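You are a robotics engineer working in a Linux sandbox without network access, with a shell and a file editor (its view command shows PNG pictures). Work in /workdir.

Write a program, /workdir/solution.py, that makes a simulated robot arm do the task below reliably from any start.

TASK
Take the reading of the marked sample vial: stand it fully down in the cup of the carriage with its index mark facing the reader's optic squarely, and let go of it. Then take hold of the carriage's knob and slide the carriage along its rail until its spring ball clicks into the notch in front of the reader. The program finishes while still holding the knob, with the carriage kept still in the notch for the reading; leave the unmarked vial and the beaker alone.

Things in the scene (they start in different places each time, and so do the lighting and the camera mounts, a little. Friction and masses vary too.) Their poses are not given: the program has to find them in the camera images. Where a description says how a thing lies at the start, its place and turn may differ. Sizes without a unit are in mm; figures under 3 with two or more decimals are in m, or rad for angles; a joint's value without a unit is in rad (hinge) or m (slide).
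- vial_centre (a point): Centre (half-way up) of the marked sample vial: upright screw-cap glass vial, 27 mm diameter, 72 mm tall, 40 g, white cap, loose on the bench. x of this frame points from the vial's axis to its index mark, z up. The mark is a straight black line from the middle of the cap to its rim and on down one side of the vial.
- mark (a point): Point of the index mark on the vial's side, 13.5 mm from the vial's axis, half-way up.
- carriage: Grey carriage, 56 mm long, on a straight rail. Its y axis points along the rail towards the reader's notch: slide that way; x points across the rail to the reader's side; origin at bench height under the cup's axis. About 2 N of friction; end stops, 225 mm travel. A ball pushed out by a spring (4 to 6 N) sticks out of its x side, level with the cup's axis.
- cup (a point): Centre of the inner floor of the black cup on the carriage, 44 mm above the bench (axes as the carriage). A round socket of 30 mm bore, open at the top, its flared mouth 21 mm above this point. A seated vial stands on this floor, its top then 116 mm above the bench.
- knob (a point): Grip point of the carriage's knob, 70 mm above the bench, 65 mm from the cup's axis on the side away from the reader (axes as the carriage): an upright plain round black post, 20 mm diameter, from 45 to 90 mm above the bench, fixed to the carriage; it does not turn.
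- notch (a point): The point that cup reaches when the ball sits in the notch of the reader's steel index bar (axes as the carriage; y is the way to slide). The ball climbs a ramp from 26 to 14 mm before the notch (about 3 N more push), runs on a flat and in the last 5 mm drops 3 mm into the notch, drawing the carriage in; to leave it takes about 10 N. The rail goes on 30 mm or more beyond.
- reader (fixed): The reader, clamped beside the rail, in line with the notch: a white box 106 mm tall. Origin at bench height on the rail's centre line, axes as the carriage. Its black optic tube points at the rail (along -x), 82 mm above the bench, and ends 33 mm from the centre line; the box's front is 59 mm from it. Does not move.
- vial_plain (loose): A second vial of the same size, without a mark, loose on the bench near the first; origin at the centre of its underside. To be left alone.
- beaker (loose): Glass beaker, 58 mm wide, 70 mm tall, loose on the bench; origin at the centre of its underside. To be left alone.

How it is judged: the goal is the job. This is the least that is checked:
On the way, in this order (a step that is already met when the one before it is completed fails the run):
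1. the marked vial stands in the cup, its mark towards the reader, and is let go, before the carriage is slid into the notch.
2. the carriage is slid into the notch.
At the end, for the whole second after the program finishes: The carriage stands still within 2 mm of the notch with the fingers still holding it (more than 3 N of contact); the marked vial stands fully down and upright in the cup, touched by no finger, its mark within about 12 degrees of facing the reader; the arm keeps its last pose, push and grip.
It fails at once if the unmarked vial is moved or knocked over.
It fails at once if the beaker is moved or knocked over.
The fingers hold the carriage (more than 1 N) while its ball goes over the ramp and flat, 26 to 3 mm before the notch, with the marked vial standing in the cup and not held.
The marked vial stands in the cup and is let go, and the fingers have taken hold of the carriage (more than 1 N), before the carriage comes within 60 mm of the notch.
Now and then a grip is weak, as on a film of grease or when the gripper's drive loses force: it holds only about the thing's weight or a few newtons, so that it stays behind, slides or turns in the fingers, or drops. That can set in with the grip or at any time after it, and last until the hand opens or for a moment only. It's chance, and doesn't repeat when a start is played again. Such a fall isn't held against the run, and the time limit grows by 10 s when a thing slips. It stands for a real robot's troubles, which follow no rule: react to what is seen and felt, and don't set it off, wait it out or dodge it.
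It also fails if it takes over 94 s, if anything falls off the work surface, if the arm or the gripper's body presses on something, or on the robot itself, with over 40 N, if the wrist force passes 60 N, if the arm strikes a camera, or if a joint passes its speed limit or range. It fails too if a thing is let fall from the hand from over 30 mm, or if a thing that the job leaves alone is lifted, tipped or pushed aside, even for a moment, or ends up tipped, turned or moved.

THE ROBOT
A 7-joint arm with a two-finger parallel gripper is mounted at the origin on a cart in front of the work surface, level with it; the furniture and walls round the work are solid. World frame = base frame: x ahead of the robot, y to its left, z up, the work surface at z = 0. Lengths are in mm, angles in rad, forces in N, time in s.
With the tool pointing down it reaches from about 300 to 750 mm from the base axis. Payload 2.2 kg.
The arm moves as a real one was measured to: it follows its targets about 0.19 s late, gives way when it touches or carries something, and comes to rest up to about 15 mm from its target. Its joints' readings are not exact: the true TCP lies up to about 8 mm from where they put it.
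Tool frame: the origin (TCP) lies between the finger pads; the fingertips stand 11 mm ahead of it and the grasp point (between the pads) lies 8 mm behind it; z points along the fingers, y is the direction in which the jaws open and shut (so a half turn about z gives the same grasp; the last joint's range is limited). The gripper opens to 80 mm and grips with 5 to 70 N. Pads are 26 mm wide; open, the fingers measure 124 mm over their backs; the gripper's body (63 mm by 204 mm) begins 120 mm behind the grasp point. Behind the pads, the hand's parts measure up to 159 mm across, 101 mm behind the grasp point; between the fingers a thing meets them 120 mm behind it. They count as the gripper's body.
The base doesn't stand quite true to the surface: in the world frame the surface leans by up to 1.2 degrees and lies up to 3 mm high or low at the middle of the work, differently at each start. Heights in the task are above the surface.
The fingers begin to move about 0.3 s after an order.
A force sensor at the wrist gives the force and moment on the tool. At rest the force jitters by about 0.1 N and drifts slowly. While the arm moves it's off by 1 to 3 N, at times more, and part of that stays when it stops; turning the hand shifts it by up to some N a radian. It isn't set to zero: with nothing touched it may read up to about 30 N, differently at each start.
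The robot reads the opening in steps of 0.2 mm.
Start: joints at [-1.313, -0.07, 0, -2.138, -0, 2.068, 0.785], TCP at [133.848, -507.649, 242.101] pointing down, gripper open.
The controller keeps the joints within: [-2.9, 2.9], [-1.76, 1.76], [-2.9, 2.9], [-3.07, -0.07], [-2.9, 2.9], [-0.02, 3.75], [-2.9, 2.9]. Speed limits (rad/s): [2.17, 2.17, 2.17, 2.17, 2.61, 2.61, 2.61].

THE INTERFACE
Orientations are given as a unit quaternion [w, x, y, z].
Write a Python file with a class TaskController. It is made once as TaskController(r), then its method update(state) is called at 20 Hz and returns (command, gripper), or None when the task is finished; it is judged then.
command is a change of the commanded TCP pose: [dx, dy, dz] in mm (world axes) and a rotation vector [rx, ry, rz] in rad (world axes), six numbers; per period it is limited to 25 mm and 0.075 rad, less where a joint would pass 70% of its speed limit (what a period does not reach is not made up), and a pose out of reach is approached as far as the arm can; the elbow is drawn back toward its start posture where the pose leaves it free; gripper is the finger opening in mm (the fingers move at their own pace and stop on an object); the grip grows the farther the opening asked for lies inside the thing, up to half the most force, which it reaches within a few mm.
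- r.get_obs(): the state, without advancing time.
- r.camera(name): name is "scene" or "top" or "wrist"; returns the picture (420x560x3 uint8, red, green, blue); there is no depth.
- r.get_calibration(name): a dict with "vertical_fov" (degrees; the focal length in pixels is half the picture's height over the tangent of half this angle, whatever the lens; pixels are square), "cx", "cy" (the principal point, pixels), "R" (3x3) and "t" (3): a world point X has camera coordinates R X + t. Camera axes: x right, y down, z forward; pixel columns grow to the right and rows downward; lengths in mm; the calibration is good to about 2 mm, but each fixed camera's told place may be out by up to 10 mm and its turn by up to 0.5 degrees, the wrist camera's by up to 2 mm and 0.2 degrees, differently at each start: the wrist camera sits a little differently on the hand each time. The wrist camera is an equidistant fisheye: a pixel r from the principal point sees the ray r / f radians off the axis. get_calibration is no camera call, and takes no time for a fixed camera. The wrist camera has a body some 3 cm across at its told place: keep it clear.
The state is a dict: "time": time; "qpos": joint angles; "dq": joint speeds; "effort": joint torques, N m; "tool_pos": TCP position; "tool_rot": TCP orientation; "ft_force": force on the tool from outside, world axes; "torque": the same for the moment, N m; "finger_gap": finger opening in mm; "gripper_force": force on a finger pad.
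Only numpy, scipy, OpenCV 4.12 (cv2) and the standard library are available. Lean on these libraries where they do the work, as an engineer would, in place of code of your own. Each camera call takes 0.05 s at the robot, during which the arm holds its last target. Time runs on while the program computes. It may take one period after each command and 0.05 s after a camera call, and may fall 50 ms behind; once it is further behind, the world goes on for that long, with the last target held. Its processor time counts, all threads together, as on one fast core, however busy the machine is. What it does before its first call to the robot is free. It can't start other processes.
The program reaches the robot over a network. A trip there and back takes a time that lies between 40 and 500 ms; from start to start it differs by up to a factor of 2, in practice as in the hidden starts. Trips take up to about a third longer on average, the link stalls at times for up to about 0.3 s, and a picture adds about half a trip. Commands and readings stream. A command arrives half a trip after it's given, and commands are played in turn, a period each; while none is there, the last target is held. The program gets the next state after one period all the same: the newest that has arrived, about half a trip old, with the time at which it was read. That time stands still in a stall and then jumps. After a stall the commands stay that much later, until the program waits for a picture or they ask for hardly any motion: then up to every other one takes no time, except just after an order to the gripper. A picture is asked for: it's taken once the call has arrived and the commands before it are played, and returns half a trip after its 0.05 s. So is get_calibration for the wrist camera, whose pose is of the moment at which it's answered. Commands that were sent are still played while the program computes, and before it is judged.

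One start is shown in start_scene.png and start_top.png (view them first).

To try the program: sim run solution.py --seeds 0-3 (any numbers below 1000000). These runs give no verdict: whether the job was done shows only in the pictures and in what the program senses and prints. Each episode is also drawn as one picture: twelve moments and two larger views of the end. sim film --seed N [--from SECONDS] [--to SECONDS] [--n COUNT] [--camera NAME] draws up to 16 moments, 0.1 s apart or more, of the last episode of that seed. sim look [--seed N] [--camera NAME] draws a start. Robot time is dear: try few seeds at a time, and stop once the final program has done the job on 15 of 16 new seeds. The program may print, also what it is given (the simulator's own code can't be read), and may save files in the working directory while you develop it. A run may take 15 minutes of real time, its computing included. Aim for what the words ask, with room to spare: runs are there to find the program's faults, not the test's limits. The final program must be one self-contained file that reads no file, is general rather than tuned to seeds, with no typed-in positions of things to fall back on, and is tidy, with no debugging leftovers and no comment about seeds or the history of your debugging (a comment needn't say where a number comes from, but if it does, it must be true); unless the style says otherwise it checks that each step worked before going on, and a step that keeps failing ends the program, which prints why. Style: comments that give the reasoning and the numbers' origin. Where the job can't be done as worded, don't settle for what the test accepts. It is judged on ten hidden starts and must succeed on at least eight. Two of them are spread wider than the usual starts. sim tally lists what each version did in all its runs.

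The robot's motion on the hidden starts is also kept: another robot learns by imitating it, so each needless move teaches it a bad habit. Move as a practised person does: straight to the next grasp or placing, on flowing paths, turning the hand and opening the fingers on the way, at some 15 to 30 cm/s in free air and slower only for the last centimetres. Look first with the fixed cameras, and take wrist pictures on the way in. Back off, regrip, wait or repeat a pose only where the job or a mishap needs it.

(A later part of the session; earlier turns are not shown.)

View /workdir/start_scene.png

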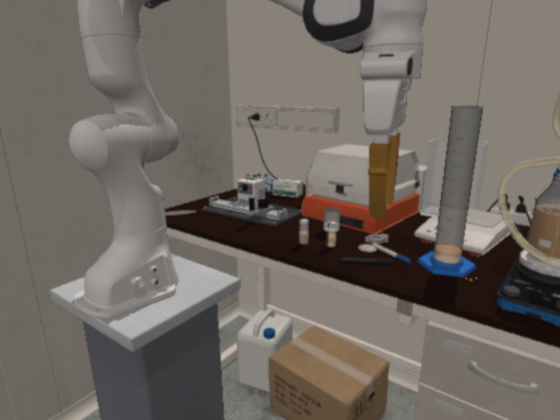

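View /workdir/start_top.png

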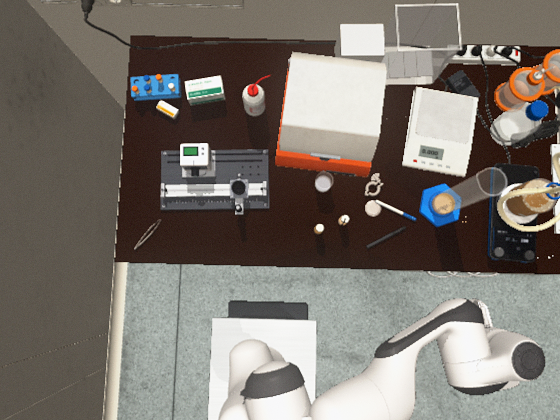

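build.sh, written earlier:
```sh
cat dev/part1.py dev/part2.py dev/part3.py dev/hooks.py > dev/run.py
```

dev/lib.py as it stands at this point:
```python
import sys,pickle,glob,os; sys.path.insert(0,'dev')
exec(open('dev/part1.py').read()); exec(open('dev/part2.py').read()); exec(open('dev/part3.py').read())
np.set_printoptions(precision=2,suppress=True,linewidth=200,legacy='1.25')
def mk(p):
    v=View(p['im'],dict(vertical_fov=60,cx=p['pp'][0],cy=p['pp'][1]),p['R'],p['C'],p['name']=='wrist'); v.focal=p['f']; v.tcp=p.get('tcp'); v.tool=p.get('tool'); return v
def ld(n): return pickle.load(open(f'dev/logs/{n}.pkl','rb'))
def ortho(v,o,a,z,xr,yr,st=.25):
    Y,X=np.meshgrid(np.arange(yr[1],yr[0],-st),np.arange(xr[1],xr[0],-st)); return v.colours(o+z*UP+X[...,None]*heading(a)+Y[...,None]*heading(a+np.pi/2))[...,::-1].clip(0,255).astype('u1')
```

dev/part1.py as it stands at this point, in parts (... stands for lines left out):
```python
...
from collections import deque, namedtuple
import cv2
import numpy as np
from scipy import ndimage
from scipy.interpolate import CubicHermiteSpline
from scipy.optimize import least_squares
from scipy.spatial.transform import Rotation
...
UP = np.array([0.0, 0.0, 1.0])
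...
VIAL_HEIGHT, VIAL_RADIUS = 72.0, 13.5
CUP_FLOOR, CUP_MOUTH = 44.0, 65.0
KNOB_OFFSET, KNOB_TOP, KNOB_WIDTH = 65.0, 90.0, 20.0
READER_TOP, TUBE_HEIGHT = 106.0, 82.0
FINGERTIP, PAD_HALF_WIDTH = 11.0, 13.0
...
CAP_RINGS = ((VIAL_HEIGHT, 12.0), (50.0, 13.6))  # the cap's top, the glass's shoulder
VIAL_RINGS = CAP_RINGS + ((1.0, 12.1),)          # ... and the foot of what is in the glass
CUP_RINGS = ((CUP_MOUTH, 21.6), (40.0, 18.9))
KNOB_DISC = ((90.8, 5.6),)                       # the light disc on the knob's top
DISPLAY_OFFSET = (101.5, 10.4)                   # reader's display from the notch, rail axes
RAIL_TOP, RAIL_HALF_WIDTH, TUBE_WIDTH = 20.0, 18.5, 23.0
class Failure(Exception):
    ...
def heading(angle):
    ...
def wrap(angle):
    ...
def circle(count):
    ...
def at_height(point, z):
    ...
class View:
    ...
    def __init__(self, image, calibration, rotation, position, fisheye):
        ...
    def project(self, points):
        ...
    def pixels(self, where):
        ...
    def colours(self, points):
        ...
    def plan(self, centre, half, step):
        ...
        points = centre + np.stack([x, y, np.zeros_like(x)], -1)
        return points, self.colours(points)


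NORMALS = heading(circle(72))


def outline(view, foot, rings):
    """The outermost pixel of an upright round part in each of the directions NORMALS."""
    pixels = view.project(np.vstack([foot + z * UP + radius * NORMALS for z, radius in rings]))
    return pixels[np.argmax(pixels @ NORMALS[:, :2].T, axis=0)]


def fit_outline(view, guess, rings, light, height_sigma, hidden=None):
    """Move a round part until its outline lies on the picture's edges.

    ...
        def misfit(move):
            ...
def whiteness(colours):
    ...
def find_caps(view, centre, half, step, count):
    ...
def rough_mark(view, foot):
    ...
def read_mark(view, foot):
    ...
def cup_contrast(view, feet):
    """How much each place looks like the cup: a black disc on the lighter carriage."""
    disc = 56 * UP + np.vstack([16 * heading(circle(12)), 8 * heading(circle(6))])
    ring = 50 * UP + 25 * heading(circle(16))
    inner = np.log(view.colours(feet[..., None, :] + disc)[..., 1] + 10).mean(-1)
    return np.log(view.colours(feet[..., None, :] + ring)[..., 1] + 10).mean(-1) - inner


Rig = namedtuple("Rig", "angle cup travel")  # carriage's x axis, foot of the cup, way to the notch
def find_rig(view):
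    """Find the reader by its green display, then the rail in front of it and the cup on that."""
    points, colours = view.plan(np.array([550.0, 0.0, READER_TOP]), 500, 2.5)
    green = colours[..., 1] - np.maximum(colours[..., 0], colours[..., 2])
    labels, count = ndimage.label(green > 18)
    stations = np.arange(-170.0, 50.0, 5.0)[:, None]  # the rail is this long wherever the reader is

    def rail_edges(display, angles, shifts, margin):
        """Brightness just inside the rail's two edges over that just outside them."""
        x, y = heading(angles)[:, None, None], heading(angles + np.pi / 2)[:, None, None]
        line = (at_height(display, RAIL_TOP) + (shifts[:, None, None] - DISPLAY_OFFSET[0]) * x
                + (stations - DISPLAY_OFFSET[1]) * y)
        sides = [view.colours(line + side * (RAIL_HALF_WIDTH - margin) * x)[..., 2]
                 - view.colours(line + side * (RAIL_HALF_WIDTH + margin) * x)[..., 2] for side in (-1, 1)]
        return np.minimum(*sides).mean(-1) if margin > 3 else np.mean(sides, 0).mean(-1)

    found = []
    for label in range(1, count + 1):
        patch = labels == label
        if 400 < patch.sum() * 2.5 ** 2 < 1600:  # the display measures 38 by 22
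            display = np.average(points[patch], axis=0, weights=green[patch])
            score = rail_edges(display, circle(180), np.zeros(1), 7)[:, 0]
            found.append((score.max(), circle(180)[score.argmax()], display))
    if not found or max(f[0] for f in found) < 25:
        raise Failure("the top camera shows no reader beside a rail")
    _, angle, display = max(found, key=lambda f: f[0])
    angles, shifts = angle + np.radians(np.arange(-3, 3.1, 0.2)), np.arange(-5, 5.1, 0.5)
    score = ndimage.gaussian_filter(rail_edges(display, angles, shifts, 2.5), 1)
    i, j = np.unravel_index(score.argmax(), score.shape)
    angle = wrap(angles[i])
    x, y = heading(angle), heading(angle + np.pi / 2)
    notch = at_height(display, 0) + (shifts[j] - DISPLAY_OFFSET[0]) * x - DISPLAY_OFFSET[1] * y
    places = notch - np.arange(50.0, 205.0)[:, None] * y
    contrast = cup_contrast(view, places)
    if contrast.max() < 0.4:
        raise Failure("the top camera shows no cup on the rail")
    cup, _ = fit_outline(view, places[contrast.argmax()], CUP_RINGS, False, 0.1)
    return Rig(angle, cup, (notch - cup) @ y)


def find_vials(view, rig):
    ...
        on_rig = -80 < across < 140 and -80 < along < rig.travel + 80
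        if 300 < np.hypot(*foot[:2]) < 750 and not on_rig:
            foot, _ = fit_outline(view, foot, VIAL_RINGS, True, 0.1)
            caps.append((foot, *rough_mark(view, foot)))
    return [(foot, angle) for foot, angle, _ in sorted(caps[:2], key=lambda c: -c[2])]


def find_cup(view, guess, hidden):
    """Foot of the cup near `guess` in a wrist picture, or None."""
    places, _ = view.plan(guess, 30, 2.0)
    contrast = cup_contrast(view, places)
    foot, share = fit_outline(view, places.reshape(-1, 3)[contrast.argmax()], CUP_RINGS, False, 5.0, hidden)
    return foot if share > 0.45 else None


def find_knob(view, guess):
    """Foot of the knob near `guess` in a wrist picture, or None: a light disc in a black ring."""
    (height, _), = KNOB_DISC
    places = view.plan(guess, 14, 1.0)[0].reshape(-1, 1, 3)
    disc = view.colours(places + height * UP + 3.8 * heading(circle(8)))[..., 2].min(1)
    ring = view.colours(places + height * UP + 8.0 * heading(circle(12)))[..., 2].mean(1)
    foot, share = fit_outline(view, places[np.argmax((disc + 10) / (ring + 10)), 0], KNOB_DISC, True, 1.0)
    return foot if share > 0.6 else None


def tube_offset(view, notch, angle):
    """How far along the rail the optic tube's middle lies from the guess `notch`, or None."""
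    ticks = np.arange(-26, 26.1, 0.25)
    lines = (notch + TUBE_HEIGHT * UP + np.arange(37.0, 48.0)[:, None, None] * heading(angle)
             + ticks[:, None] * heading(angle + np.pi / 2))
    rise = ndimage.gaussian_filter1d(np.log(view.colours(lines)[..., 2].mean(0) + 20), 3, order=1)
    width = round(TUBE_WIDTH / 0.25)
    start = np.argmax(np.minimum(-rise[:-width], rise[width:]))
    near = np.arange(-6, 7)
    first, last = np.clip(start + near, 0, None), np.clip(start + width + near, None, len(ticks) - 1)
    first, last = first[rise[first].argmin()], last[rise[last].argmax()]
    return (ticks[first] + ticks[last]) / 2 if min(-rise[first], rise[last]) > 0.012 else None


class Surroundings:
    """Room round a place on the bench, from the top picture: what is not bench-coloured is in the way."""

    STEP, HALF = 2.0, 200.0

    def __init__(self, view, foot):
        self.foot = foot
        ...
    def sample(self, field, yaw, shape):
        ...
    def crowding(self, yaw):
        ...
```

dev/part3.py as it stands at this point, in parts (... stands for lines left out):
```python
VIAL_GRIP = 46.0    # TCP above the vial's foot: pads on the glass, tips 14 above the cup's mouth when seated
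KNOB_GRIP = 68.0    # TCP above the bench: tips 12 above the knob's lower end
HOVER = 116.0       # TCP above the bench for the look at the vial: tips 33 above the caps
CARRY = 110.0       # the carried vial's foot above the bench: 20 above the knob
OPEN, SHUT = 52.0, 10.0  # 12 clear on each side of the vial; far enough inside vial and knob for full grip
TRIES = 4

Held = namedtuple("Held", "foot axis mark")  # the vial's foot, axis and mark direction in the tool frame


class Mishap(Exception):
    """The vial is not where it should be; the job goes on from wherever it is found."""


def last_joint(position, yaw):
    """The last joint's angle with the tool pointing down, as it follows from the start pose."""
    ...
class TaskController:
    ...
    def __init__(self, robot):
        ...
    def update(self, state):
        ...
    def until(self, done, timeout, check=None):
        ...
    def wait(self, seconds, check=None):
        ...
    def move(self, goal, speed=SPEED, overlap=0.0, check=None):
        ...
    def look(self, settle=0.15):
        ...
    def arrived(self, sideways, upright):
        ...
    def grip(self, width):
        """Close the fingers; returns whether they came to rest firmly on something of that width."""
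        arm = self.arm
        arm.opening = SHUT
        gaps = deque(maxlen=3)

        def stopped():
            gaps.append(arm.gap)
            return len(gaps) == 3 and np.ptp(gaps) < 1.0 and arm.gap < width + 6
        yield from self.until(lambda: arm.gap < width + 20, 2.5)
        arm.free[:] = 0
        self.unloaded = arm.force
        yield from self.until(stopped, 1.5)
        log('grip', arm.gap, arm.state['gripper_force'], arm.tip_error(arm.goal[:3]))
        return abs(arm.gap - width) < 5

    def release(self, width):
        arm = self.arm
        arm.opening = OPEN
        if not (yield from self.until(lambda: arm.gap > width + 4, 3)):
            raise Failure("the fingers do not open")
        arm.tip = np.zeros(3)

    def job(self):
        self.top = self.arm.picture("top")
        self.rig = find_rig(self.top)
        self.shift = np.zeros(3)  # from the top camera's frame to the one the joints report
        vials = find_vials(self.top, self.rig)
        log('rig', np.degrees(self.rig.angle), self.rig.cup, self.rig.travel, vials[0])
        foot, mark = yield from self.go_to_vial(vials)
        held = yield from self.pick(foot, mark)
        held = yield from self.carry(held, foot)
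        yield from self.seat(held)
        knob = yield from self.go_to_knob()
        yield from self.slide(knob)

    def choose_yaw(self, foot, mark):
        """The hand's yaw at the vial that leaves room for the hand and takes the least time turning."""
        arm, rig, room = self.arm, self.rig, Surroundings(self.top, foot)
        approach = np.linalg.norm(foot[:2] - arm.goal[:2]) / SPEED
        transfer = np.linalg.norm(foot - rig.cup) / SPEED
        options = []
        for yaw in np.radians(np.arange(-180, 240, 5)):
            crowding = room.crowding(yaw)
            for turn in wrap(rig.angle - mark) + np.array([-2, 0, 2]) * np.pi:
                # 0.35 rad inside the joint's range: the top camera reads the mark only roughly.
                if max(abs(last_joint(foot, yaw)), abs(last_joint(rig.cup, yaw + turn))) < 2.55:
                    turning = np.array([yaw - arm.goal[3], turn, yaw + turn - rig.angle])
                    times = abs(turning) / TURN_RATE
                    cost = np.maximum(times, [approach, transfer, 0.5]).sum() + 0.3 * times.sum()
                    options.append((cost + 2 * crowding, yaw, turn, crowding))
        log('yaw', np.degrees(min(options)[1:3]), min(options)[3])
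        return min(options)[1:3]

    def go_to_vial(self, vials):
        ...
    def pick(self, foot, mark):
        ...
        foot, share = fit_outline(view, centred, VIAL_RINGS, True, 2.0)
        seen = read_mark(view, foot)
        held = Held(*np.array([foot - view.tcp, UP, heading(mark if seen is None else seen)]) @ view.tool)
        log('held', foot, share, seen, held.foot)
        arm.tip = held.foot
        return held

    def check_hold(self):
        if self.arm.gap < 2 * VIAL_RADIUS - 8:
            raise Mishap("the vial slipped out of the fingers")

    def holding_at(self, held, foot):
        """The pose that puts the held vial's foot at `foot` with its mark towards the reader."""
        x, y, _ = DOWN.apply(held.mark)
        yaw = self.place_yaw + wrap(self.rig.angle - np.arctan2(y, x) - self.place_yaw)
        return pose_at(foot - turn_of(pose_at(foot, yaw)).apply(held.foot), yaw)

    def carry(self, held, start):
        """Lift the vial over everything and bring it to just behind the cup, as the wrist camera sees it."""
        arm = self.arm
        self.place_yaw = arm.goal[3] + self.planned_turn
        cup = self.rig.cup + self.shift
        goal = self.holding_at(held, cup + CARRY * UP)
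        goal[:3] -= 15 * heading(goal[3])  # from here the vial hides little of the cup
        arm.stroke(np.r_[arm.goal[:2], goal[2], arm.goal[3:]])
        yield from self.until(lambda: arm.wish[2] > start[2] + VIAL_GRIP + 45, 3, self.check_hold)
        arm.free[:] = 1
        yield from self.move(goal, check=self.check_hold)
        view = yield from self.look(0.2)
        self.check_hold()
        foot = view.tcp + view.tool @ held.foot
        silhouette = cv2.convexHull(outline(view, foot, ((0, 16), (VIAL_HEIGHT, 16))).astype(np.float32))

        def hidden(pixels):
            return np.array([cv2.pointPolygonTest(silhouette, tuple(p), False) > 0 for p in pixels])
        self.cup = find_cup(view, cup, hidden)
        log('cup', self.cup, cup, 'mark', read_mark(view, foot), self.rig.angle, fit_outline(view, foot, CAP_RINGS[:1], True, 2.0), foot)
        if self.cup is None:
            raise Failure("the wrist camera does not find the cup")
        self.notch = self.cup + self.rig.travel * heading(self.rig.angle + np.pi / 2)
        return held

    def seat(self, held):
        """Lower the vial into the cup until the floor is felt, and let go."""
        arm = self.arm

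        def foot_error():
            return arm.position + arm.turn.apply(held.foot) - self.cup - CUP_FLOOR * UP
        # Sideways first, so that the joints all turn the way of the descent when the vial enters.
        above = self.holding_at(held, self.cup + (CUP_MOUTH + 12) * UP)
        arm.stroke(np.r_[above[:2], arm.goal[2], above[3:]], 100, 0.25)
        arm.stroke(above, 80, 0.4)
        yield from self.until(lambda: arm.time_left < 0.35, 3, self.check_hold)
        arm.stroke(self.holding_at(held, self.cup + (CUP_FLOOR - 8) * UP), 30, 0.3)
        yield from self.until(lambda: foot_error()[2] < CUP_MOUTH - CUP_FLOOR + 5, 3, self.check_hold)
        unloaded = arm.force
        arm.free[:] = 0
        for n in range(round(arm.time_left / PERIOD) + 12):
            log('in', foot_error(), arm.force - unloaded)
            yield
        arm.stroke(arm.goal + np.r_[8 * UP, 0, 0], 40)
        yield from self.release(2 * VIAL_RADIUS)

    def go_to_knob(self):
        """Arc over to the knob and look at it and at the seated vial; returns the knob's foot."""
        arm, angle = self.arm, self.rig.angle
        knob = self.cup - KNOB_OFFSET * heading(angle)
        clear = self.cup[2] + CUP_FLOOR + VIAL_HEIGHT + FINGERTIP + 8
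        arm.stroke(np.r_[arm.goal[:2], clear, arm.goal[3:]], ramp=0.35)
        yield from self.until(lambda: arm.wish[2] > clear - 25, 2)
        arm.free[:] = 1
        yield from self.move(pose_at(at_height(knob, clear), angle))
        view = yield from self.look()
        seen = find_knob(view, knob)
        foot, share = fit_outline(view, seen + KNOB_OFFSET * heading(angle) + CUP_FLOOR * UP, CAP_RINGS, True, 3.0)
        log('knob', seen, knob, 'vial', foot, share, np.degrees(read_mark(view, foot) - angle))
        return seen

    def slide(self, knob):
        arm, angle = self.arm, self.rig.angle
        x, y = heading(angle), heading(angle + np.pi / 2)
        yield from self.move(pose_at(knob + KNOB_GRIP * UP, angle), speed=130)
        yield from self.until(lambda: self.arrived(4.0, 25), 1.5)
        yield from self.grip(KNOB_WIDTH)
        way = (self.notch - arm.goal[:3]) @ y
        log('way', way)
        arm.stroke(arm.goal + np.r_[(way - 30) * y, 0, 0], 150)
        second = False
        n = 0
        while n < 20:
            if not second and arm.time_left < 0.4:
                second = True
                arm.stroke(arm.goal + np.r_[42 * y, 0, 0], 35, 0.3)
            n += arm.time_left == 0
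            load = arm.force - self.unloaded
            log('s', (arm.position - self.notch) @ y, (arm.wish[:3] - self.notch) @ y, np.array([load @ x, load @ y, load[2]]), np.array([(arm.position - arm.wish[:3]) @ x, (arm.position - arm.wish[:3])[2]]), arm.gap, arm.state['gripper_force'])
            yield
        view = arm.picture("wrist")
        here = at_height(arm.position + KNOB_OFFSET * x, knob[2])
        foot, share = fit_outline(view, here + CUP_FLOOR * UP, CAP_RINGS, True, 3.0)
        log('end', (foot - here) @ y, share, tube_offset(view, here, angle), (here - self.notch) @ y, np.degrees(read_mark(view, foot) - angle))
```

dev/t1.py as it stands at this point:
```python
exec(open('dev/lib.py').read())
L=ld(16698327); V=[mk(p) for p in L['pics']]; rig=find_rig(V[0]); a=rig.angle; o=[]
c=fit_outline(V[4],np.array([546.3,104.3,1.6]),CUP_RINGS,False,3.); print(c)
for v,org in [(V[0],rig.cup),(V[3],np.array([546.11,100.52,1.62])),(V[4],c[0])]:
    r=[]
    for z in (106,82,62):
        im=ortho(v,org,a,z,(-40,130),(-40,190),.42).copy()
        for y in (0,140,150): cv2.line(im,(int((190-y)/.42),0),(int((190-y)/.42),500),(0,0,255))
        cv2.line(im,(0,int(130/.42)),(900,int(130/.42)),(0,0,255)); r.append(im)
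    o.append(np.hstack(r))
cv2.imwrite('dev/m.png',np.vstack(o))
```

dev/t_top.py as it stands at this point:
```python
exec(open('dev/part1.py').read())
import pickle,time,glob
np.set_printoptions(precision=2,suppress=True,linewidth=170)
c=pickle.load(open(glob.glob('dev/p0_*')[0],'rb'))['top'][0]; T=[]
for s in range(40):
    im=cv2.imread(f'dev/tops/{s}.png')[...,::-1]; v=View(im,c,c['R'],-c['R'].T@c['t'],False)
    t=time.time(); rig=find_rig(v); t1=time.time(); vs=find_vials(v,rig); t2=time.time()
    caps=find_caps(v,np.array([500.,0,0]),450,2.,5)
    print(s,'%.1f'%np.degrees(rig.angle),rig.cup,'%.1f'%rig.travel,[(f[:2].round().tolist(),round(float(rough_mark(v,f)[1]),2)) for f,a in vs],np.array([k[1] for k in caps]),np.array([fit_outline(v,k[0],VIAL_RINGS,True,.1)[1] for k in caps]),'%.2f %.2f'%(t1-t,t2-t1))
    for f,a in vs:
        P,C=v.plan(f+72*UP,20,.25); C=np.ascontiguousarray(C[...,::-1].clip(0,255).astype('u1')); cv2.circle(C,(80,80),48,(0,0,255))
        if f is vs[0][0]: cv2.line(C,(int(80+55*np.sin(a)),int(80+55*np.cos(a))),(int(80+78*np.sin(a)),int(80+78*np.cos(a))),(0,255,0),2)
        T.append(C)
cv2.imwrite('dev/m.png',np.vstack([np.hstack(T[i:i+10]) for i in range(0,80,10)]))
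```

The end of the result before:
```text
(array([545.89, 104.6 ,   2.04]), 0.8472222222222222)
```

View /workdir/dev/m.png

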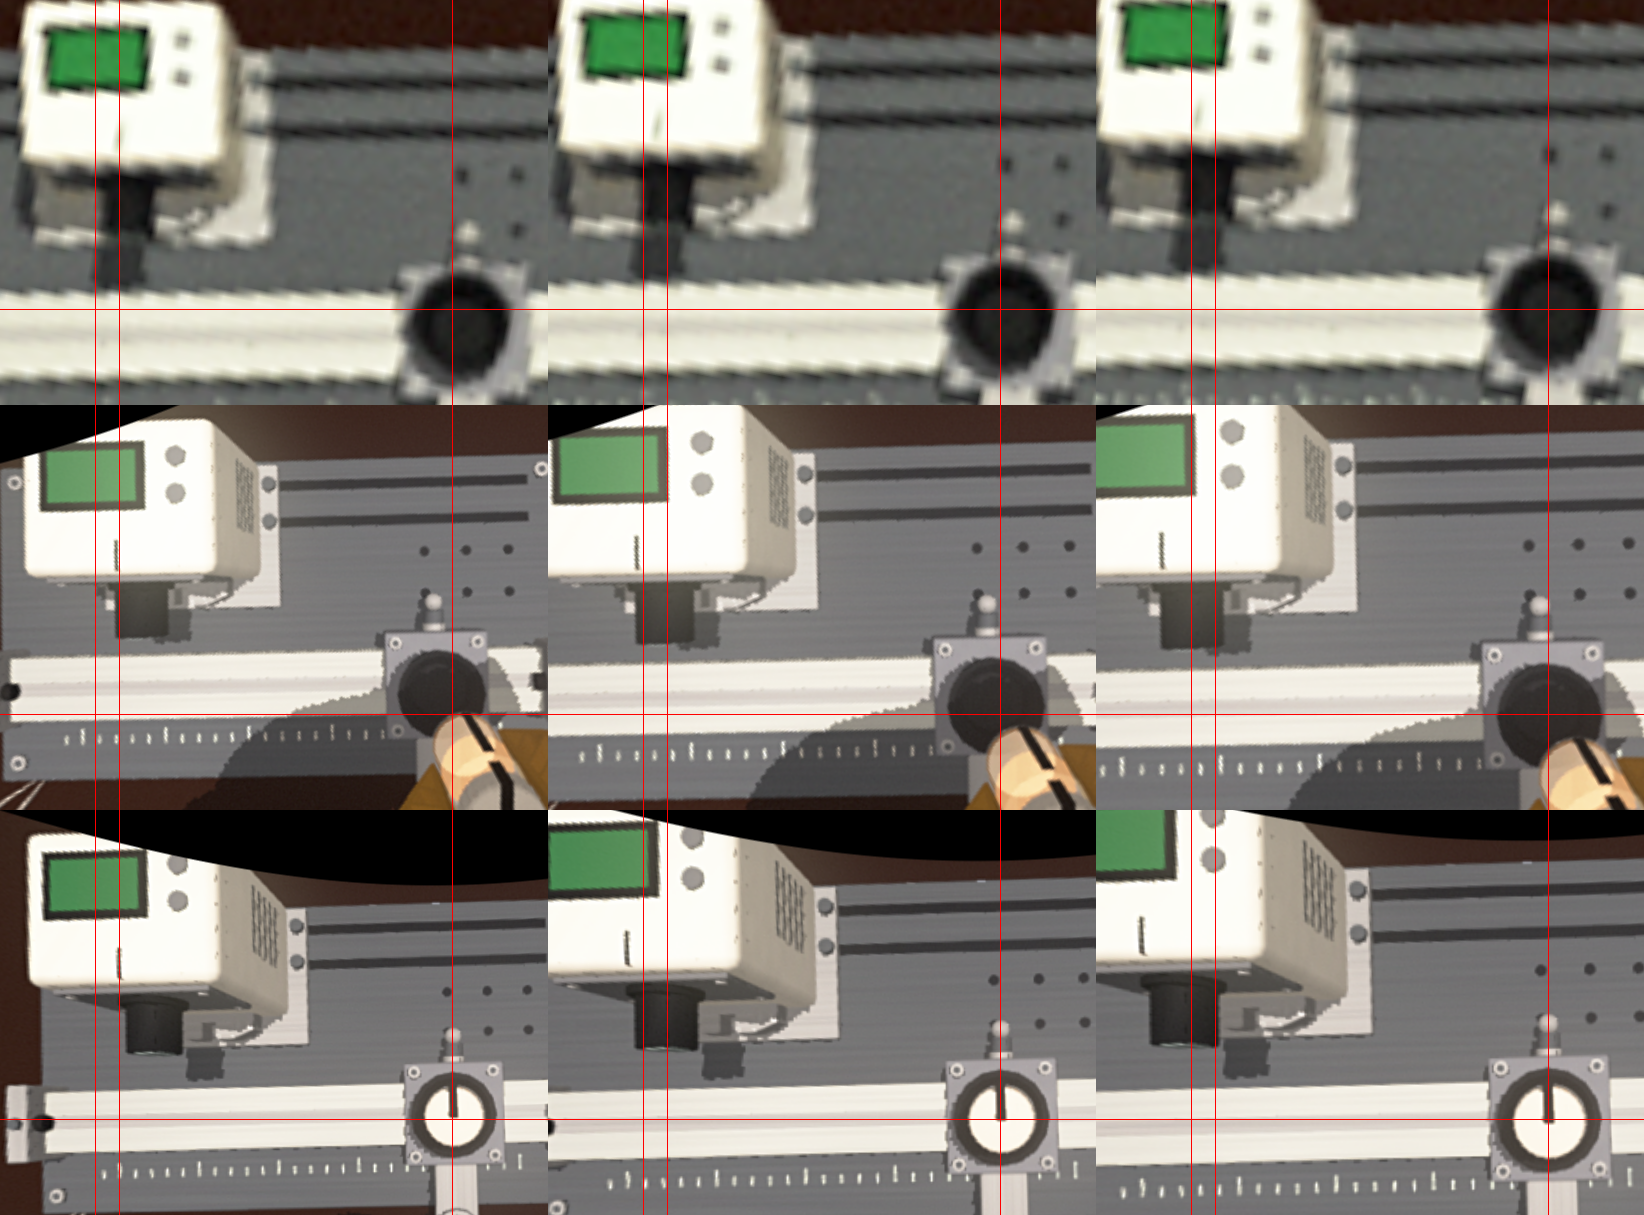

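```bash
cd /workdir; python3 - <<'E'
s=open('dev/part1.py').read()
s=s.replace('''def outline(view, foot, rings):
    """The outermost pixel of an upright round part in each of the directions NORMALS."""
    pixels = view.project(np.vstack([foot + z * UP + radius * NORMALS for z, radius in rings]))
''','''def outline(view, foot, rings, turn=np.eye(3)):
    """The outermost pixel of a round part, upright but for `turn`, in each of the directions NORMALS."""
    pixels = view.project(foot + np.vstack([z * UP + radius * NORMALS for z, radius in rings]) @ turn.T)
''')
a=s.index('def tube_offset'); b=s.index('class Surroundings')
s=s[:a]+'''def rail_angle(view, cup, rough):
    """The carriage's x axis in a wrist picture, in which the last joint's error turns it by a degree or two.

    Averaged along the true direction, the rig's many straight edges stay sharp.
    """
    x, y = heading(rough), heading(rough + np.pi / 2)
    across, along = np.arange(-50.0, 50.0, 0.75), np.arange(-60.0, 150.0, 2.0)
    strip = view.colours(cup + RAIL_TOP * UP + across[:, None, None] * x + along[:, None] * y)[..., 2]
    edges = np.gradient(np.log(strip + 20), axis=0)
    turns = np.radians(np.arange(-5, 5.01, 0.2))
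    sharpness = []
    for turn in turns:
        shear = np.array([[1, 0, 0], [-turn * 2.0 / 0.75, 1, turn * 60 / 0.75]])
        sheared = cv2.warpAffine(edges, shear, edges.shape[::-1], flags=cv2.INTER_CUBIC | cv2.WARP_INVERSE_MAP)
        sharpness.append(np.sum(ndimage.gaussian_filter1d(sheared.mean(1), 1) ** 2))
    return rough + turns[np.argmax(sharpness)]


def way_to_tube(view, cup, angle, guess):
    """How far along the rail the optic tube's middle lies from the cup, within 22 of `guess`, or None."""
    x, y, step = heading(angle), heading(angle + np.pi / 2), 0.25
    ticks = guess + np.arange(-36, 36.1, step)
    lines = cup + TUBE_HEIGHT * UP + np.arange(37.0, 47.0)[:, None, None] * x + ticks[:, None] * y
    rise = ndimage.gaussian_filter1d(np.log(view.colours(lines)[..., 2].mean(0) + 20), 3, order=1)
    sight = cup + TUBE_HEIGHT * UP + guess * y - view.position
    width = round(TUBE_WIDTH * np.hypot(1, sight @ y / sight[2]) / step)  # wider when seen aslant
    falls, rises = ndimage.maximum_filter1d(-rise, 9), ndimage.maximum_filter1d(rise, 9)
    start = np.argmax(np.minimum(falls[:-width], rises[width:]))
    first, last = (np.clip(middle + np.arange(-4, 5), 0, len(ticks) - 1) for middle in (start, start + width))
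    first, last = first[rise[first].argmin()], last[rise[last].argmax()]
    return (ticks[first] + ticks[last]) / 2 if min(-rise[first], rise[last]) > 0.01 else None


Held = namedtuple("Held", "foot axis mark")  # the vial's foot, axis and mark direction in the tool frame


def track_held(view, held):
    """How the vial lies in the hand now. The pads let it slide, swing about their axis, and twist."""
    pivot = np.r_[held.foot[:2], 0.0]

    def placed(slide, swing):
        turn = Rotation.from_euler("y", swing)
        return pivot + turn.apply(held.foot - pivot - slide * held.axis), turn.apply(held.axis)

    def contrast(slide, swing):
        foot, axis = placed(slide, swing)
        lean = Rotation.from_rotvec(np.cross(UP, view.tool @ axis)).as_matrix()
        edge = outline(view, view.tcp + view.tool @ foot, VIAL_RINGS, lean)
        inner, outer = (view.pixels(edge + side * NORMALS[:, :2])[:, 2] for side in (-1.2, 1.2))
        return np.clip(np.log((inner + 20) / (outer + 20)), -0.2, 0.6).mean()

    best, unmoved = (0.0, 0.0), contrast(0.0, 0.0)
    if unmoved < 0.75 * held_contrast:
        pass
    return best


'''+s[b:]
a=s.index('Held = namedtuple'); b=s.index('class Surroundings')
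s=s[:a]+'''Held = namedtuple("Held", "foot axis mark")  # the vial's foot, axis and mark direction in the tool frame


def track_held(view, held):
    """How the vial lies in the hand now. A weak grip lets it slide, swing between the pads, and twist."""
    pivot = np.r_[held.foot[:2], 0.0]
    slides, swings = (grid.ravel() for grid in np.meshgrid(np.arange(-10.0, 33.0), np.arange(-12, 13) * 0.02))
    turns = Rotation.from_euler("y", swings[:, None])
    feet, axes = pivot + turns.apply(held.foot - pivot - slides[:, None] * held.axis), turns.apply(held.axis)
    # The two arcs that stand out: the far half of the cap's rim and the near half of the foot's.
    score = 0
    for (height, radius), middle in ((VIAL_RINGS[0], np.pi), (VIAL_RINGS[2], 0.0)):
        rim = heading(middle + np.linspace(-1.4, 1.4, 15))
        inner, outer = (view.colours(view.tcp + ((feet + height * axes)[:, None] + r * rim) @ view.tool.T)[..., 2]
                        for r in (radius - 0.9, radius + 0.9))
        score = score + np.clip(np.log((inner + 20) / (outer + 20)), -0.1, 0.6).mean(1)
    # Mostly nothing has happened, and the picture on the dark bench was the better one.
    best = np.argmax(score + 0.12 * ((slides == 0) & (swings == 0)))
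    foot, axis = feet[best], axes[best]
    mark = read_mark(view, view.tcp + view.tool @ (foot + VIAL_HEIGHT * axis) - VIAL_HEIGHT * UP)
    log('track', slides[best], swings[best], score[best], score[(slides == 0) & (swings == 0)], slides[score.argmax()], swings[score.argmax()], score.max())
    return Held(foot, axis, held.mark if mark is None else heading(mark) @ view.tool)


'''+s[b:]
open('dev/part1.py','w').write(s)

s=open('dev/part3.py').read()
s=s.replace('''Held = namedtuple("Held", "foot axis mark")  # the vial's foot, axis and mark direction in the tool frame

''','')
s=s.replace("return abs(arm.gap - width) < 5","return width - 8 < arm.gap < width + 3  # the pads give by 3 to 4")
a=s.index('    def job(self)'); b=s.index('    def choose_yaw')
s=s[:a]+'''    def job(self):
        self.top = self.arm.picture("top")
        self.rig = find_rig(self.top)
        self.shift = np.zeros(3)  # from the top camera's frame to the one the joints report
        vials = find_vials(self.top, self.rig)
        log('rig', np.degrees(self.rig.angle), self.rig.cup, self.rig.travel, vials[0])
        try:
            foot, mark = yield from self.go_to_vial(vials)
            held = yield from self.pick(foot, mark)
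            yield from self.carry(held, foot)
            yield from self.seat(held)
            knob = yield from self.go_to_knob()
        except Mishap as mishap:
            log('MISHAP', mishap)
            self.arm.halt()
            yield from self.wait(1.0)
            self.arm.picture('wrist'); self.arm.picture('top'); self.arm.picture('scene')
            yield from self.wait(2.0)
            self.arm.picture('wrist')
            return
        yield from self.slide(knob)

'''+s[b:]
a=s.index('    def check_hold')
s=s[:a]+'''    def check_hold(self):
        if self.arm.gap < 2 * VIAL_RADIUS - 10:
            raise Mishap("the vial slipped out of the fingers")

    def holding_at(self, held, foot):
        """The pose that holds the vial upright with its foot at `foot` and its mark towards the reader."""
        x, y, _ = DOWN.apply(held.mark)
        yaw = self.place_yaw + wrap(self.angle - np.arctan2(y, x) - self.place_yaw)
        pitch = -np.arcsin(held.axis[0])
        return pose_at(foot - turn_of(pose_at(foot, yaw, pitch)).apply(held.foot), yaw, pitch)

    def viewpoint(self, held, cup):
        """Over the cup and 15 behind it, from where the vial hides little of it."""
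        pose = self.holding_at(held, cup + CARRY * UP)
        return pose - np.r_[15 * heading(pose[3]), 0, 0]

    def carry(self, held, start):
        """Lift the vial clear of its neighbours and take it to the cup."""
        arm = self.arm
        self.place_yaw, self.angle = arm.goal[3] + self.planned_turn, self.rig.angle
        self.cup = self.rig.cup + self.shift
        goal = self.viewpoint(held, self.cup)
        arm.stroke(np.r_[arm.goal[:2], goal[2], arm.goal[3:]])
        yield from self.until(lambda: arm.wish[2] > start[2] + VIAL_GRIP + 45, 3, self.check_hold)
        arm.free[:] = 1
        yield from self.move(goal, check=self.check_hold)

    def seat(self, held):
        """Measure the cup and the vial in one picture, stand the vial in the cup, and let go."""
        arm = self.arm
        for _ in range(TRIES):
            view = yield from self.look(0.2)
            self.check_hold()
            held = track_held(view, held)
            arm.tip = held.foot
            cup = find_cup(view, self.cup, view.tcp + view.tool @ held.foot)
            if cup is None:
                raise Failure("the wrist camera does not find the cup")
            self.cup, self.angle = cup, rail_angle(view, cup, self.rig.angle)
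            log('cup', cup, cup - self.rig.cup - self.shift, np.degrees(self.angle - self.rig.angle))
            if (yield from self.lower(held)):
                yield from self.release(2 * VIAL_RADIUS)
                return
            print("The vial stopped short of the cup's floor; lifting it to look again.")
            arm.stroke(arm.goal + np.r_[30 * UP, 0, 0])
            yield from self.wait(0.4, self.check_hold)
            arm.free[:] = 1
            yield from self.move(self.viewpoint(held, self.cup), check=self.check_hold)
        raise Failure("the vial does not go down into the cup")

    def lower(self, held):
        """Lower the vial until something bears it; returns whether that is the cup's floor."""
        arm = self.arm

        def height():
            return (arm.position + arm.turn.apply(held.foot) - self.cup)[2]
        # Sideways first, so that the joints all turn the way of the descent when the vial enters.
        above = self.holding_at(held, self.cup + (CUP_MOUTH + 12) * UP)
        arm.stroke(np.r_[above[:2], arm.goal[2], above[3:]], 100, 0.25)
        arm.stroke(above, 80, 0.4)
        yield from self.until(lambda: arm.time_left < 0.35, 3, self.check_hold)
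        # Aimed 9 below the floor, the soft arm presses on it with about 3 N.
        arm.stroke(self.holding_at(held, self.cup + (CUP_FLOOR - 9) * UP), 32, 0.3)
        yield from self.until(lambda: height() < CUP_MOUTH + 5, 2.5, self.check_hold)
        unloaded = arm.force
        arm.free[:] = 0
        log('mouth', arm.tip_error(arm.goal[:3]))
        heights, peak = deque(maxlen=4), np.zeros(3)

        def borne():
            load = arm.force - unloaded
            peak[:] = np.where((abs(load) > abs(peak)) & (height() > CUP_FLOOR + 5), load, peak)
            if height() > CUP_FLOOR + 5 and load[2] > 2:
                # On the flare: go the way it pushes, at 3 mm/s for each newton.
                arm.nudge(np.clip(at_height(load, 0), -4, 4) * 3 * PERIOD)
            heights.append(height())
            still = len(heights) == 4 and heights[0] - heights[-1] < 1.0
            return still and height() < CUP_FLOOR + 5 and load[2] > 1.5
        felt = yield from self.until(borne, arm.time_left + 1.5, self.check_hold)
        log('floor', felt, height() - CUP_FLOOR, arm.force - unloaded, 'peak', peak, arm.tip_error(arm.goal[:3]))
        down = height() < CUP_FLOOR + 6
        # Take the pressure off, or the arm would spring down as the fingers open.
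        arm.halt()
        arm.stroke(np.r_[arm.goal[:2], arm.position[2] - 2, arm.goal[3:]], 60)
        return down

    def go_to_knob(self):
        """Arc over to the knob and look at it and at the seated vial; returns the knob's foot."""
        arm = self.arm
        knob = self.cup - KNOB_OFFSET * heading(self.rig.angle)
        clear = self.cup[2] + CUP_FLOOR + VIAL_HEIGHT + FINGERTIP + 8
        arm.stroke(np.r_[arm.goal[:2], clear, arm.goal[3:]], ramp=0.35)
        yield from self.until(lambda: arm.wish[2] > clear - 25, 2)
        arm.free[:] = 1
        yield from self.move(pose_at(at_height(knob, clear), self.rig.angle))
        view = yield from self.look()
        cup = find_cup(view, self.cup)
        if cup is None:
            raise Failure("the wrist camera does not find the cup")
        self.cup, self.angle = cup, rail_angle(view, cup, self.rig.angle)
        knob = cup - KNOB_OFFSET * heading(self.angle)
        self.travel = way_to_tube(view, cup, self.angle, self.rig.travel)
        foot, share = fit_outline(view, cup + CUP_FLOOR * UP, CAP_RINGS[:1], True, 10.0)
        mark = read_mark(view, foot)
        log('knob', find_knob(view, knob) - knob, 'ang', np.degrees(self.angle - self.rig.angle), 'travel', self.travel, self.rig.travel, 'vial', foot - cup, share, None if mark is None else np.degrees(mark - self.angle))
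        if mark is None:
            raise Mishap('no vial in cup')
        if self.travel is None:
            self.travel = self.rig.travel
        return knob

    def slide(self, knob):
        """Take the knob with the jaws along the rail, so that a pad pushes it, and slide it into the notch."""
        arm = self.arm
        x, y = heading(self.rig.angle), heading(self.rig.angle + np.pi / 2)
        yield from self.move(pose_at(knob + KNOB_GRIP * UP, arm.goal[3]), speed=130)
        yield from self.until(lambda: self.arrived(4.0, 25), 1.5)
        yield from self.grip(KNOB_WIDTH)
        notch = knob @ y + self.travel
        arm.stroke(arm.goal + np.r_[(self.travel - 25) * y, 0, 0], 160)
        yield from self.until(lambda: arm.time_left < 0.4, 5)
        arm.stroke(arm.goal + np.r_[33 * y, 0, 0], 40, 0.3)
        places = deque(maxlen=5)

        def still():
            places.append(arm.position @ y)
            return arm.time_left == 0 and len(places) == 5 and np.ptp(places) < 0.3
        yield from self.until(still, 4)
        view = arm.picture("wrist")
        cup = find_cup(view, at_height(view.tcp + KNOB_OFFSET * x, knob[2]))
        angle = rail_angle(view, cup, self.rig.angle)
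        foot, share = fit_outline(view, cup + CUP_FLOOR * UP, CAP_RINGS[:1], True, 10.0)
        load = arm.force - self.unloaded
        log('end', 'tube', way_to_tube(view, cup, angle, 0), 'tcp', arm.position @ y - notch, 'load', np.array([load @ x, load @ y, load[2]]), 'mark', np.degrees(read_mark(view, foot) - angle), foot - cup, arm.gap, arm.state['gripper_force'])
'''
open('dev/part3.py','w').write(s)
s=open('dev/part1.py').read()
a=s.index('def find_cup'); b=s.index('def find_knob')
s=s[:a]+'''def find_cup(view, guess, carried=None):
    """Foot of the cup near `guess` in a wrist picture, or None. A vial at `carried` may hide part of it."""
    def hidden(pixels):
        vial = cv2.convexHull(outline(view, carried, ((0, 16), (VIAL_HEIGHT, 16))).astype(np.float32))
        return np.array([cv2.pointPolygonTest(vial, tuple(pixel), False) > 0 for pixel in pixels])
    places = view.plan(guess, 24, 2.0)[0].reshape(-1, 3)
    start = places[cup_contrast(view, places).argmax()]
    foot, share = fit_outline(view, start, CUP_RINGS, False, 5.0, None if carried is None else hidden)
    log('cupfit', foot - start, share)
    return foot if share > 0.45 else None


'''+s[b:]
s=s.replace('''    disc = 56 * UP + np.vstack([16 * heading(circle(12)), 8 * heading(circle(6))])
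    ring = 50 * UP + 25 * heading(circle(16))
    inner = np.log(view.colours(feet[..., None, :] + disc)[..., 1] + 10).mean(-1)
    return np.log(view.colours(feet[..., None, :] + ring)[..., 1] + 10).mean(-1) - inner
''','''    inner, outer = (np.log(view.colours(feet[:, None] + 56 * UP + radius * heading(circle(16)))[..., 1] + 10)
                    for radius in (18, 25))
    return np.clip(outer - inner, 0, 0.8).mean(1) - 0.3 * (inner.mean(1) - inner.mean(1).min())
''').replace("a black disc on the lighter carriage","a black ring on the lighter carriage").replace("contrast.max() < 0.4","contrast.max() < 0.2")
open('dev/part1.py','w').write(s)
E
cat > dev/t1.py <<'E'
exec(open('dev/lib.py').read()); log=print
import time
L=ld(16698327); V=[mk(p) for p in L['pics']]; rig=find_rig(V[0]); a=rig.angle; print(rig)
for v,g in [(V[3],[546,100,2.]),(V[4],[546,100,2.]),(V[5],[520,245,2.])]:
    t=time.time(); c=find_cup(v,np.array(g),np.array([536,95,114.]) if v is V[3] else None); b=rail_angle(v,c,a); print(c,np.degrees(b-a),way_to_tube(v,c,b,0 if v is V[5] else 139),time.time()-t)
h=Held(np.array([-1.9,-1.81,48.34]),UP@V[2].tool,UP)
for v in V[2:4]: t=time.time(); print(track_held(v,h),time.time()-t)
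c=pickle.load(open(glob.glob('dev/p0_*')[0],'rb'))['top'][0]
print([round(find_rig(View(cv2.imread(f'dev/tops/{s}.png')[...,::-1],c,c['R'],-c['R'].T@c['t'],False)).travel,1) for s in range(40)])
E
python3 dev/t1.py
```

```text
Rig(angle=0.17802358370342164, cup=array([538.22, 121.41,   0.  ]), travel=138.96679695493114)
cupfit [ 2.04  0.49 -0.76] 0.9090909090909091
[546.04 100.49   1.24] 1.4000000000000052 140.25 0.06978034973144531
cupfit [1.89 0.61 0.18] 0.8472222222222222
[545.89 104.61   2.18] 1.4000000000000052 139.25 0.06795406341552734
cupfit [1.72 0.59 3.46] 0.2916666666666667
Traceback (most recent call last):
  File "/workdir/dev/t1.py", line 5, in <module>
    t=time.time(); c=find_cup(v,np.array(g),np.array([536,95,114.]) if v is V[3] else None); b=rail_angle(v,c,a); print(c,np.degrees(b-a),way_to_tube(v,c,b,0 if v is V[5] else 139),time.time()-t)
                                                                                               ~~~~~~~~~~^^^^^^^
  File "<string>", line 282, in rail_angle
TypeError: unsupported operand type(s) for +: 'NoneType' and 'float'
```

```bash
cd /workdir; python3 - <<'E'
s=open('dev/part1.py').read()
s=s.replace('''    inner, outer = (np.log(view.colours(feet[:, None] + 56 * UP + radius * heading(circle(16)))[..., 1] + 10)
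                    for radius in (18, 25))
''','''    middle, rim, outer = (np.log(view.colours(feet[:, None] + 60 * UP + radius * heading(circle(16)))[..., 1] + 10)
                          for radius in (17, 20, 24.5))
    inner = np.minimum(middle, rim)  # a seated vial's cap may cover the middle
''')
open('dev/part1.py','w').write(s)
E
sed -i 's/^for v,g in/cv2.imwrite("dev\/m.png",np.hstack([ortho(V[5],np.array([520,245,2.]),a,z,(-50,70),(-50,50),.2) for z in (60,82)]))\nfor v,g in/' dev/t1.py; python3 dev/t1.py
```

View /workdir/dev/m.png

```text
Rig(angle=0.17802358370342164, cup=array([538.22, 121.41,   0.  ]), travel=138.96679695493114)
cupfit [-1.94 -3.49 -0.64] 0.9090909090909091
[546.06 100.51   1.36] 1.4000000000000052 140.25 0.06970500946044922
cupfit [1.89 0.61 0.18] 0.8472222222222222
[545.89 104.61   2.18] 1.4000000000000052 139.25 0.08060622215270996
cupfit [ 1.86 -0.91  0.36] 0.9444444444444444
[521.86 246.09   2.36] 1.4000000000000052 0.0 0.06714105606079102
track 0.0 0.0 1.0304592 [1.03] 2.0 0.04 1.0951309
Held(foot=array([-1.9 , -1.81, 48.34]), axis=array([-0.  ,  0.01, -1.  ]), mark=array([ 0.89,  0.46, -0.  ])) 0.028313159942626953
track 0.0 0.0 0.9325789 [0.93] -1.0 0.0 0.9337144
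Held(foot=array([-1.9 , -1.81, 48.34]), axis=array([-0.  ,  0.01, -1.  ]), mark=array([0.89, 0.45, 0.01])) 0.023954391479492188
[173.6, 142.3, 168.1, 136.1, 128.5, 153.4, 148.1, 163.0, 156.2, 185.5, 124.9, 158.7, 115.3, 161.6, 152.5, 127.3, 132.6, 134.2, 150.4, 164.7, 114.1, 157.7, 191.0, 160.6, 144.8, 140.7, 148.0, 168.5, 136.3, 135.1, 170.4, 101.5, 165.0, 148.6, 163.5, 107.5, 156.1, 156.2, 122.6, 149.6]
```

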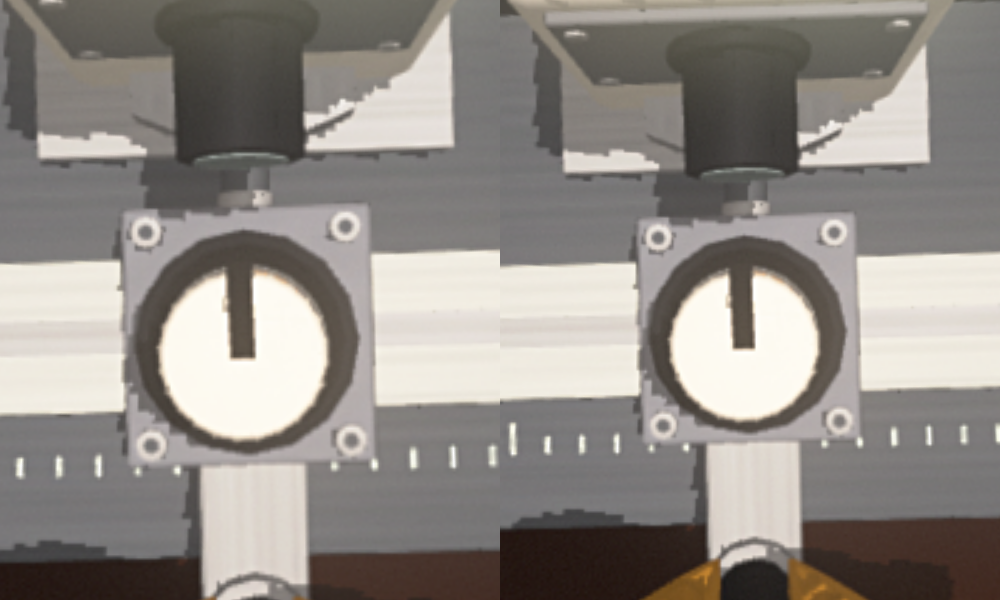

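```bash
cd /workdir; python3 - <<'E'
s=open('dev/part1.py').read()
s=s.replace('''    start = places[cup_contrast(view, places).argmax()]
''','''    contrast = cup_contrast(view, places)
    near = np.linalg.norm(places - places[contrast.argmax()], axis=1) < 7
    start = places[near & (contrast > contrast.max() - 0.06)].mean(0)
''')
open('dev/part1.py','w').write(s)
E
sh dev/build.sh;  time sim run dev/run.py --seeds 2-7
```

```text
seed 2: ran (18.34 s, 0.09 s of it while the program computed)
  peaks (forces smoothed over 0.04 s; joint_speed as a share of its limit): {'wrist_N': 9.63, 'joint_speed': 0.23}
  printed:
    0.32 rig -9.8 [512.93  61.28  -0.  ] 170.48 (array([ 496.47, -166.59,   -0.  ]), 5.497787143782138)
    0.32 yaw [-50.   35.2] 0.0
    3.30 vial [ 484.43 -172.98   -2.06] 0.96 -0.62 -0.79
    5.26 grip 24.33 35.0 [ 2.28 -1.69  0.21]
    5.50 held [ 483.13 -171.31   -4.05] 0.88 -0.62 [-5.06  0.49 48.16]
    7.85 track 0.0 0.0 0.86 [0.86] 1.0 -0.02 0.93
    7.85 cupfit [1.71 0.7  3.13] 0.95
    7.85 cup [502.1   52.34   1.08] [ 1.21 -2.55  3.13] 1.8
    9.05 mouth [-0.01  3.39 34.38]
    10.10 floor True -1.95 [-3.04 -0.25  6.57] peak [-0.61 -0.59  2.23] [-0.05  2.77  7.05]
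    12.09 cupfit [ 1.86 -0.16  1.19] 0.97
    12.09 knob [-0.14  0.15 -0.01] ang 1.8 travel 169.6 170.48 vial [ 0.55  0.76 39.69] 0.94 -0.18
    14.09 grip 17.17 35.0 [2.58 1.35 1.03]
    16.98 cupfit [ 2.43 -0.93  3.51] 1.0
    16.98 end tube -0.25 tcp 2.6 load [-0.55 -3.56  2.72] mark 0.15 [ 0.48  1.08 39.78] 17.17 35.0
    LOG /workdir/dev/logs/16937623.pkl delay 3
seed 3: ran (18.69 s, 0.1 s of it while the program computed)
  peaks (forces smoothed over 0.04 s; joint_speed as a share of its limit): {'wrist_N': 9.76, 'joint_speed': 0.47}
  printed:
    0.31 rig 1.8 [539.46 172.6   -0.  ] 137.47 (array([ 480.2 , -258.16,   -0.  ]), 1.3962634015954636)
    0.31 yaw [ 65.  -78.2] 0.0
    3.20 vial [ 476.61 -255.75   -3.19] 0.82 1.31 1.4
    5.15 grip 24.33 35.0 [ 2.19 -2.09  1.6 ]
    5.39 held [ 479.19 -256.77   -4.66] 0.86 1.32 [ 0.8  -0.56 49.1 ]
    8.54 track 0.0 0.0 0.82 [0.82] -2.0 0.0 0.89
    8.54 cupfit [ 2.03 -0.56  4.53] 0.95
    8.54 cup [541.91 176.46   1.33] [6.03 1.44 4.53] 1.6
    9.69 mouth [-3.17 -0.23 33.83]
    10.73 floor True -1.85 [-2.82  0.17  6.49] peak [-0.45  0.71 -0.45] [-0.43  1.31  7.15]
    12.74 cupfit [ 3.13 -0.23  3.77] 0.79
    12.74 knob [ 0.12  0.14 -0.21] ang 1.4 travel 134.47 137.47 vial [ 0.45  0.27 51.82] 0.79 -3.83
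    14.69 grip 17.01 35.0 [2.6  1.34 1.2 ]
    17.33 cupfit [2.37 0.38 0.2 ] 0.74
    17.33 end tube 0.0 tcp 3.13 load [ 0.42 -3.02  1.28] mark -5.66 [-0.26  0.93 47.44] 17.01 35.0
    LOG /workdir/dev/logs/16928387.pkl delay 4
seed 4: ran (11.13 s, 0.09 s of it while the program computed)
  peaks (forces smoothed over 0.04 s; joint_speed as a share of its limit): {'wrist_N': 1.47, 'joint_speed': 0.28}
  printed:
    0.20 rig -10.0 [524.99  93.52   0.  ] 127.05 (array([ 447.46, -110.68,   -0.  ]), 2.356194490192345)
    0.20 yaw [  70. -145.] 0.0
    3.10 vial [ 453.96 -123.74   -4.03] 0.78 2.47 2.36
    5.20 grip 24.33 34.99 [ 1.55 -0.72  0.44]
    5.36 held [ 456.03 -122.52   -4.31] 0.88 2.49 [ 1.49 -0.33 46.76]
    6.16 MISHAP the vial slipped out of the fingers
    LOG /workdir/dev/logs/16940058.pkl delay 3
seed 5: ran (18.47 s, 0.1 s of it while the program computed)
  peaks (forces smoothed over 0.04 s; joint_speed as a share of its limit): {'wrist_N': 6.01, 'joint_speed': 0.63}
  printed:
    0.22 rig -5.8 [519.56 150.61  -0.  ] 155.89 (array([ 411.44, -167.9 ,   -0.  ]), 1.3089969389957472)
    0.22 yaw [  5.  -80.8] 0.01
    2.89 vial [ 410.73 -174.2    -5.66] 0.92 1.41 1.31
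    4.79 grip 24.33 35.0 [ 3.58 -0.66  1.88]
    4.96 held [ 410.74 -175.66   -7.26] 0.88 1.41 [-4.17  0.72 49.43]
    7.68 track 0.0 0.0 0.88 [0.88] 0.0 0.0 0.88
    7.68 cupfit [ 0.07 -2.59  8.27] 0.95
    7.68 cup [522.67 144.72   2.61] [3.82 0.41 8.27] 4.6
    8.73 mouth [-1.7   0.91 34.65]
    9.93 floor True -5.93 [-1.46  0.39  3.11] peak [-0.79  0.37  0.91] [-0.49  1.59  3.07]
    12.56 cupfit [2.12 0.25 2.34] 0.89
    12.56 knob [ 0.11  0.06 -0.11] ang 2.2 travel 156.01 155.89 vial [-0.33 -0.84 37.42] 0.96 2.59
    14.46 grip 15.74 35.0 [2.52 1.43 1.99]
    17.13 cupfit [ 1.63  0.52 -2.01] 0.43
    Traceback (most recent call last):
      File "/workdir/dev/run.py", line 845, in _u
        r = _up(self, st)
      File "/workdir/dev/run.py", line 563, in update
        next(self.script)
        ~~~~^^^^^^^^^^^^^
      File "/workdir/dev/run.py", line 641, in job
        yield from self.slide(knob)
      File "/workdir/dev/run.py", line 826, in slide
        angle = rail_angle(view, cup, self.rig.angle)
      File "/workdir/dev/run.py", line 285, in rail_angle
        strip = view.colours(cup + RAIL_TOP * UP + across[:, None, None] * x + along[:, None] * y)[..., 2]
                             ~~~~^~~~~~~~~~~~~~~
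    TypeError: unsupported operand type(s) for +: 'NoneType' and 'float'
    
    LOG /workdir/dev/logs/16938986.pkl delay 3
seed 6: ran (20.36 s, 0.09 s of it while the program computed)
  peaks (forces smoothed over 0.04 s; joint_speed as a share of its limit): {'wrist_N': 6.73, 'joint_speed': 0.47}
  printed:
    0.31 rig -3.0 [526.72  70.53   0.  ] 150.14 (array([ 434.71, -157.79,   -0.  ]), 3.0543261909900767)
    0.31 yaw [-120.  182.] 0.0
    3.14 vial [ 431.61 -156.14    5.69] 0.97 -3.07 3.05
    4.99 grip 24.17 35.0 [ 2.86 -0.8   1.22]
    5.24 held [ 434.73 -155.67    4.27] 0.89 -3.06 [-0.89  0.41 48.63]
    9.08 track 0.0 0.0 1.02 [1.02] -1.0 0.0 1.03
    9.08 cupfit [-1.13 -2.14  0.14] 0.95
    9.08 cup [527.99  66.04   5.83] [ 4.37 -6.14  0.14] 1.4
    10.33 mouth [ 0.21  0.42 34.57]
    11.38 floor True -1.44 [-1.84  0.12  5.89] peak [-0.41  0.6  -0.51] [1.03 0.39 7.56]
    13.93 cupfit [ 0.39 -0.46  0.98] 0.96
    13.93 knob [ 0.55  0.18 -0.03] ang 1.2 travel 147.27 150.14 vial [ 2.02  0.59 39.67] 0.94 1.59
    15.93 grip 17.17 35.0 [2.66 1.5  1.6 ]
    18.99 cupfit [ 0.95  0.3  -0.06] 1.0
    18.99 end tube 0.0 tcp 4.4 load [ 0.34 -2.36  1.68] mark 1.12 [ 1.58  0.7  40.63] 17.17 35.0
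    LOG /workdir/dev/logs/16989913.pkl delay 4
seed 7: ran (18.67 s, 0.07 s of it while the program computed)
  peaks (forces smoothed over 0.04 s; joint_speed as a share of its limit): {'wrist_N': 7.55, 'joint_speed': 0.41}
  printed:
    0.30 rig -6.6 [532.03 111.67  -0.  ] 160.99 (array([449.08, -41.84,  -0.  ]), 5.672320068981571)
    0.30 yaw [-70.   28.4] 0.0
    3.52 vial [443.68 -44.01  -1.5 ] 0.92 -0.51 -0.61
    5.47 grip 24.33 35.0 [2.99 0.09 1.39]
    5.70 held [446.14 -40.88  -2.24] 0.83 -0.48 [-2.82 -0.27 48.13]
    7.83 track 0.0 0.0 1.02 [1.02] -1.0 0.0 1.04
    7.83 cupfit [ 2.56 -2.75  7.67] 0.8
    7.83 cup [530.19 105.74   6.16] [ 3.56 -3.75  7.67] 1.6
    8.93 mouth [-1.1   1.28 34.51]
    10.08 floor True -4.41 [-1.82  0.42  5.06] peak [-1.68  0.78  2.41] [-0.68  2.08  4.59]
    12.48 cupfit [2.33 0.   1.9 ] 0.89
    12.48 knob [ 0.11 -0.08 -0.14] ang 1.8 travel 159.12 160.99 vial [-0.81 -0.24 36.5 ] 0.89 -1.7
    14.48 grip 17.17 35.0 [2.52 1.12 1.68]
    17.32 cupfit [ 1.17 -0.56 -1.06] 0.4
    Traceback (most recent call last):
      File "/workdir/dev/run.py", line 845, in _u
        r = _up(self, st)
      File "/workdir/dev/run.py", line 563, in update
        next(self.script)
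        ~~~~^^^^^^^^^^^^^
      File "/workdir/dev/run.py", line 641, in job
        yield from self.slide(knob)
      File "/workdir/dev/run.py", line 826, in slide
        angle = rail_angle(view, cup, self.rig.angle)
      File "/workdir/dev/run.py", line 285, in rail_angle
        strip = view.colours(cup + RAIL_TOP * UP + across[:, None, None] * x + along[:, None] * y)[..., 2]
                             ~~~~^~~~~~~~~~~~~~~
    TypeError: unsupported operand type(s) for +: 'NoneType' and 'float'
    
    LOG /workdir/dev/logs/16993822.pkl delay 4
seed 2 drawn, picture: /workdir/pics/film_10_2.png
seed 3 drawn, picture: /workdir/pics/film_10_3.png
seed 4 drawn, picture: /workdir/pics/film_10_4.png
seed 5 drawn, picture: /workdir/pics/film_10_5.png
seed 6 drawn, picture: /workdir/pics/film_10_6.png
seed 7 drawn, picture: /workdir/pics/film_10_7.png
6 run

real	2m39.412s
user	0m0.073s
sys	0m0.016s
```

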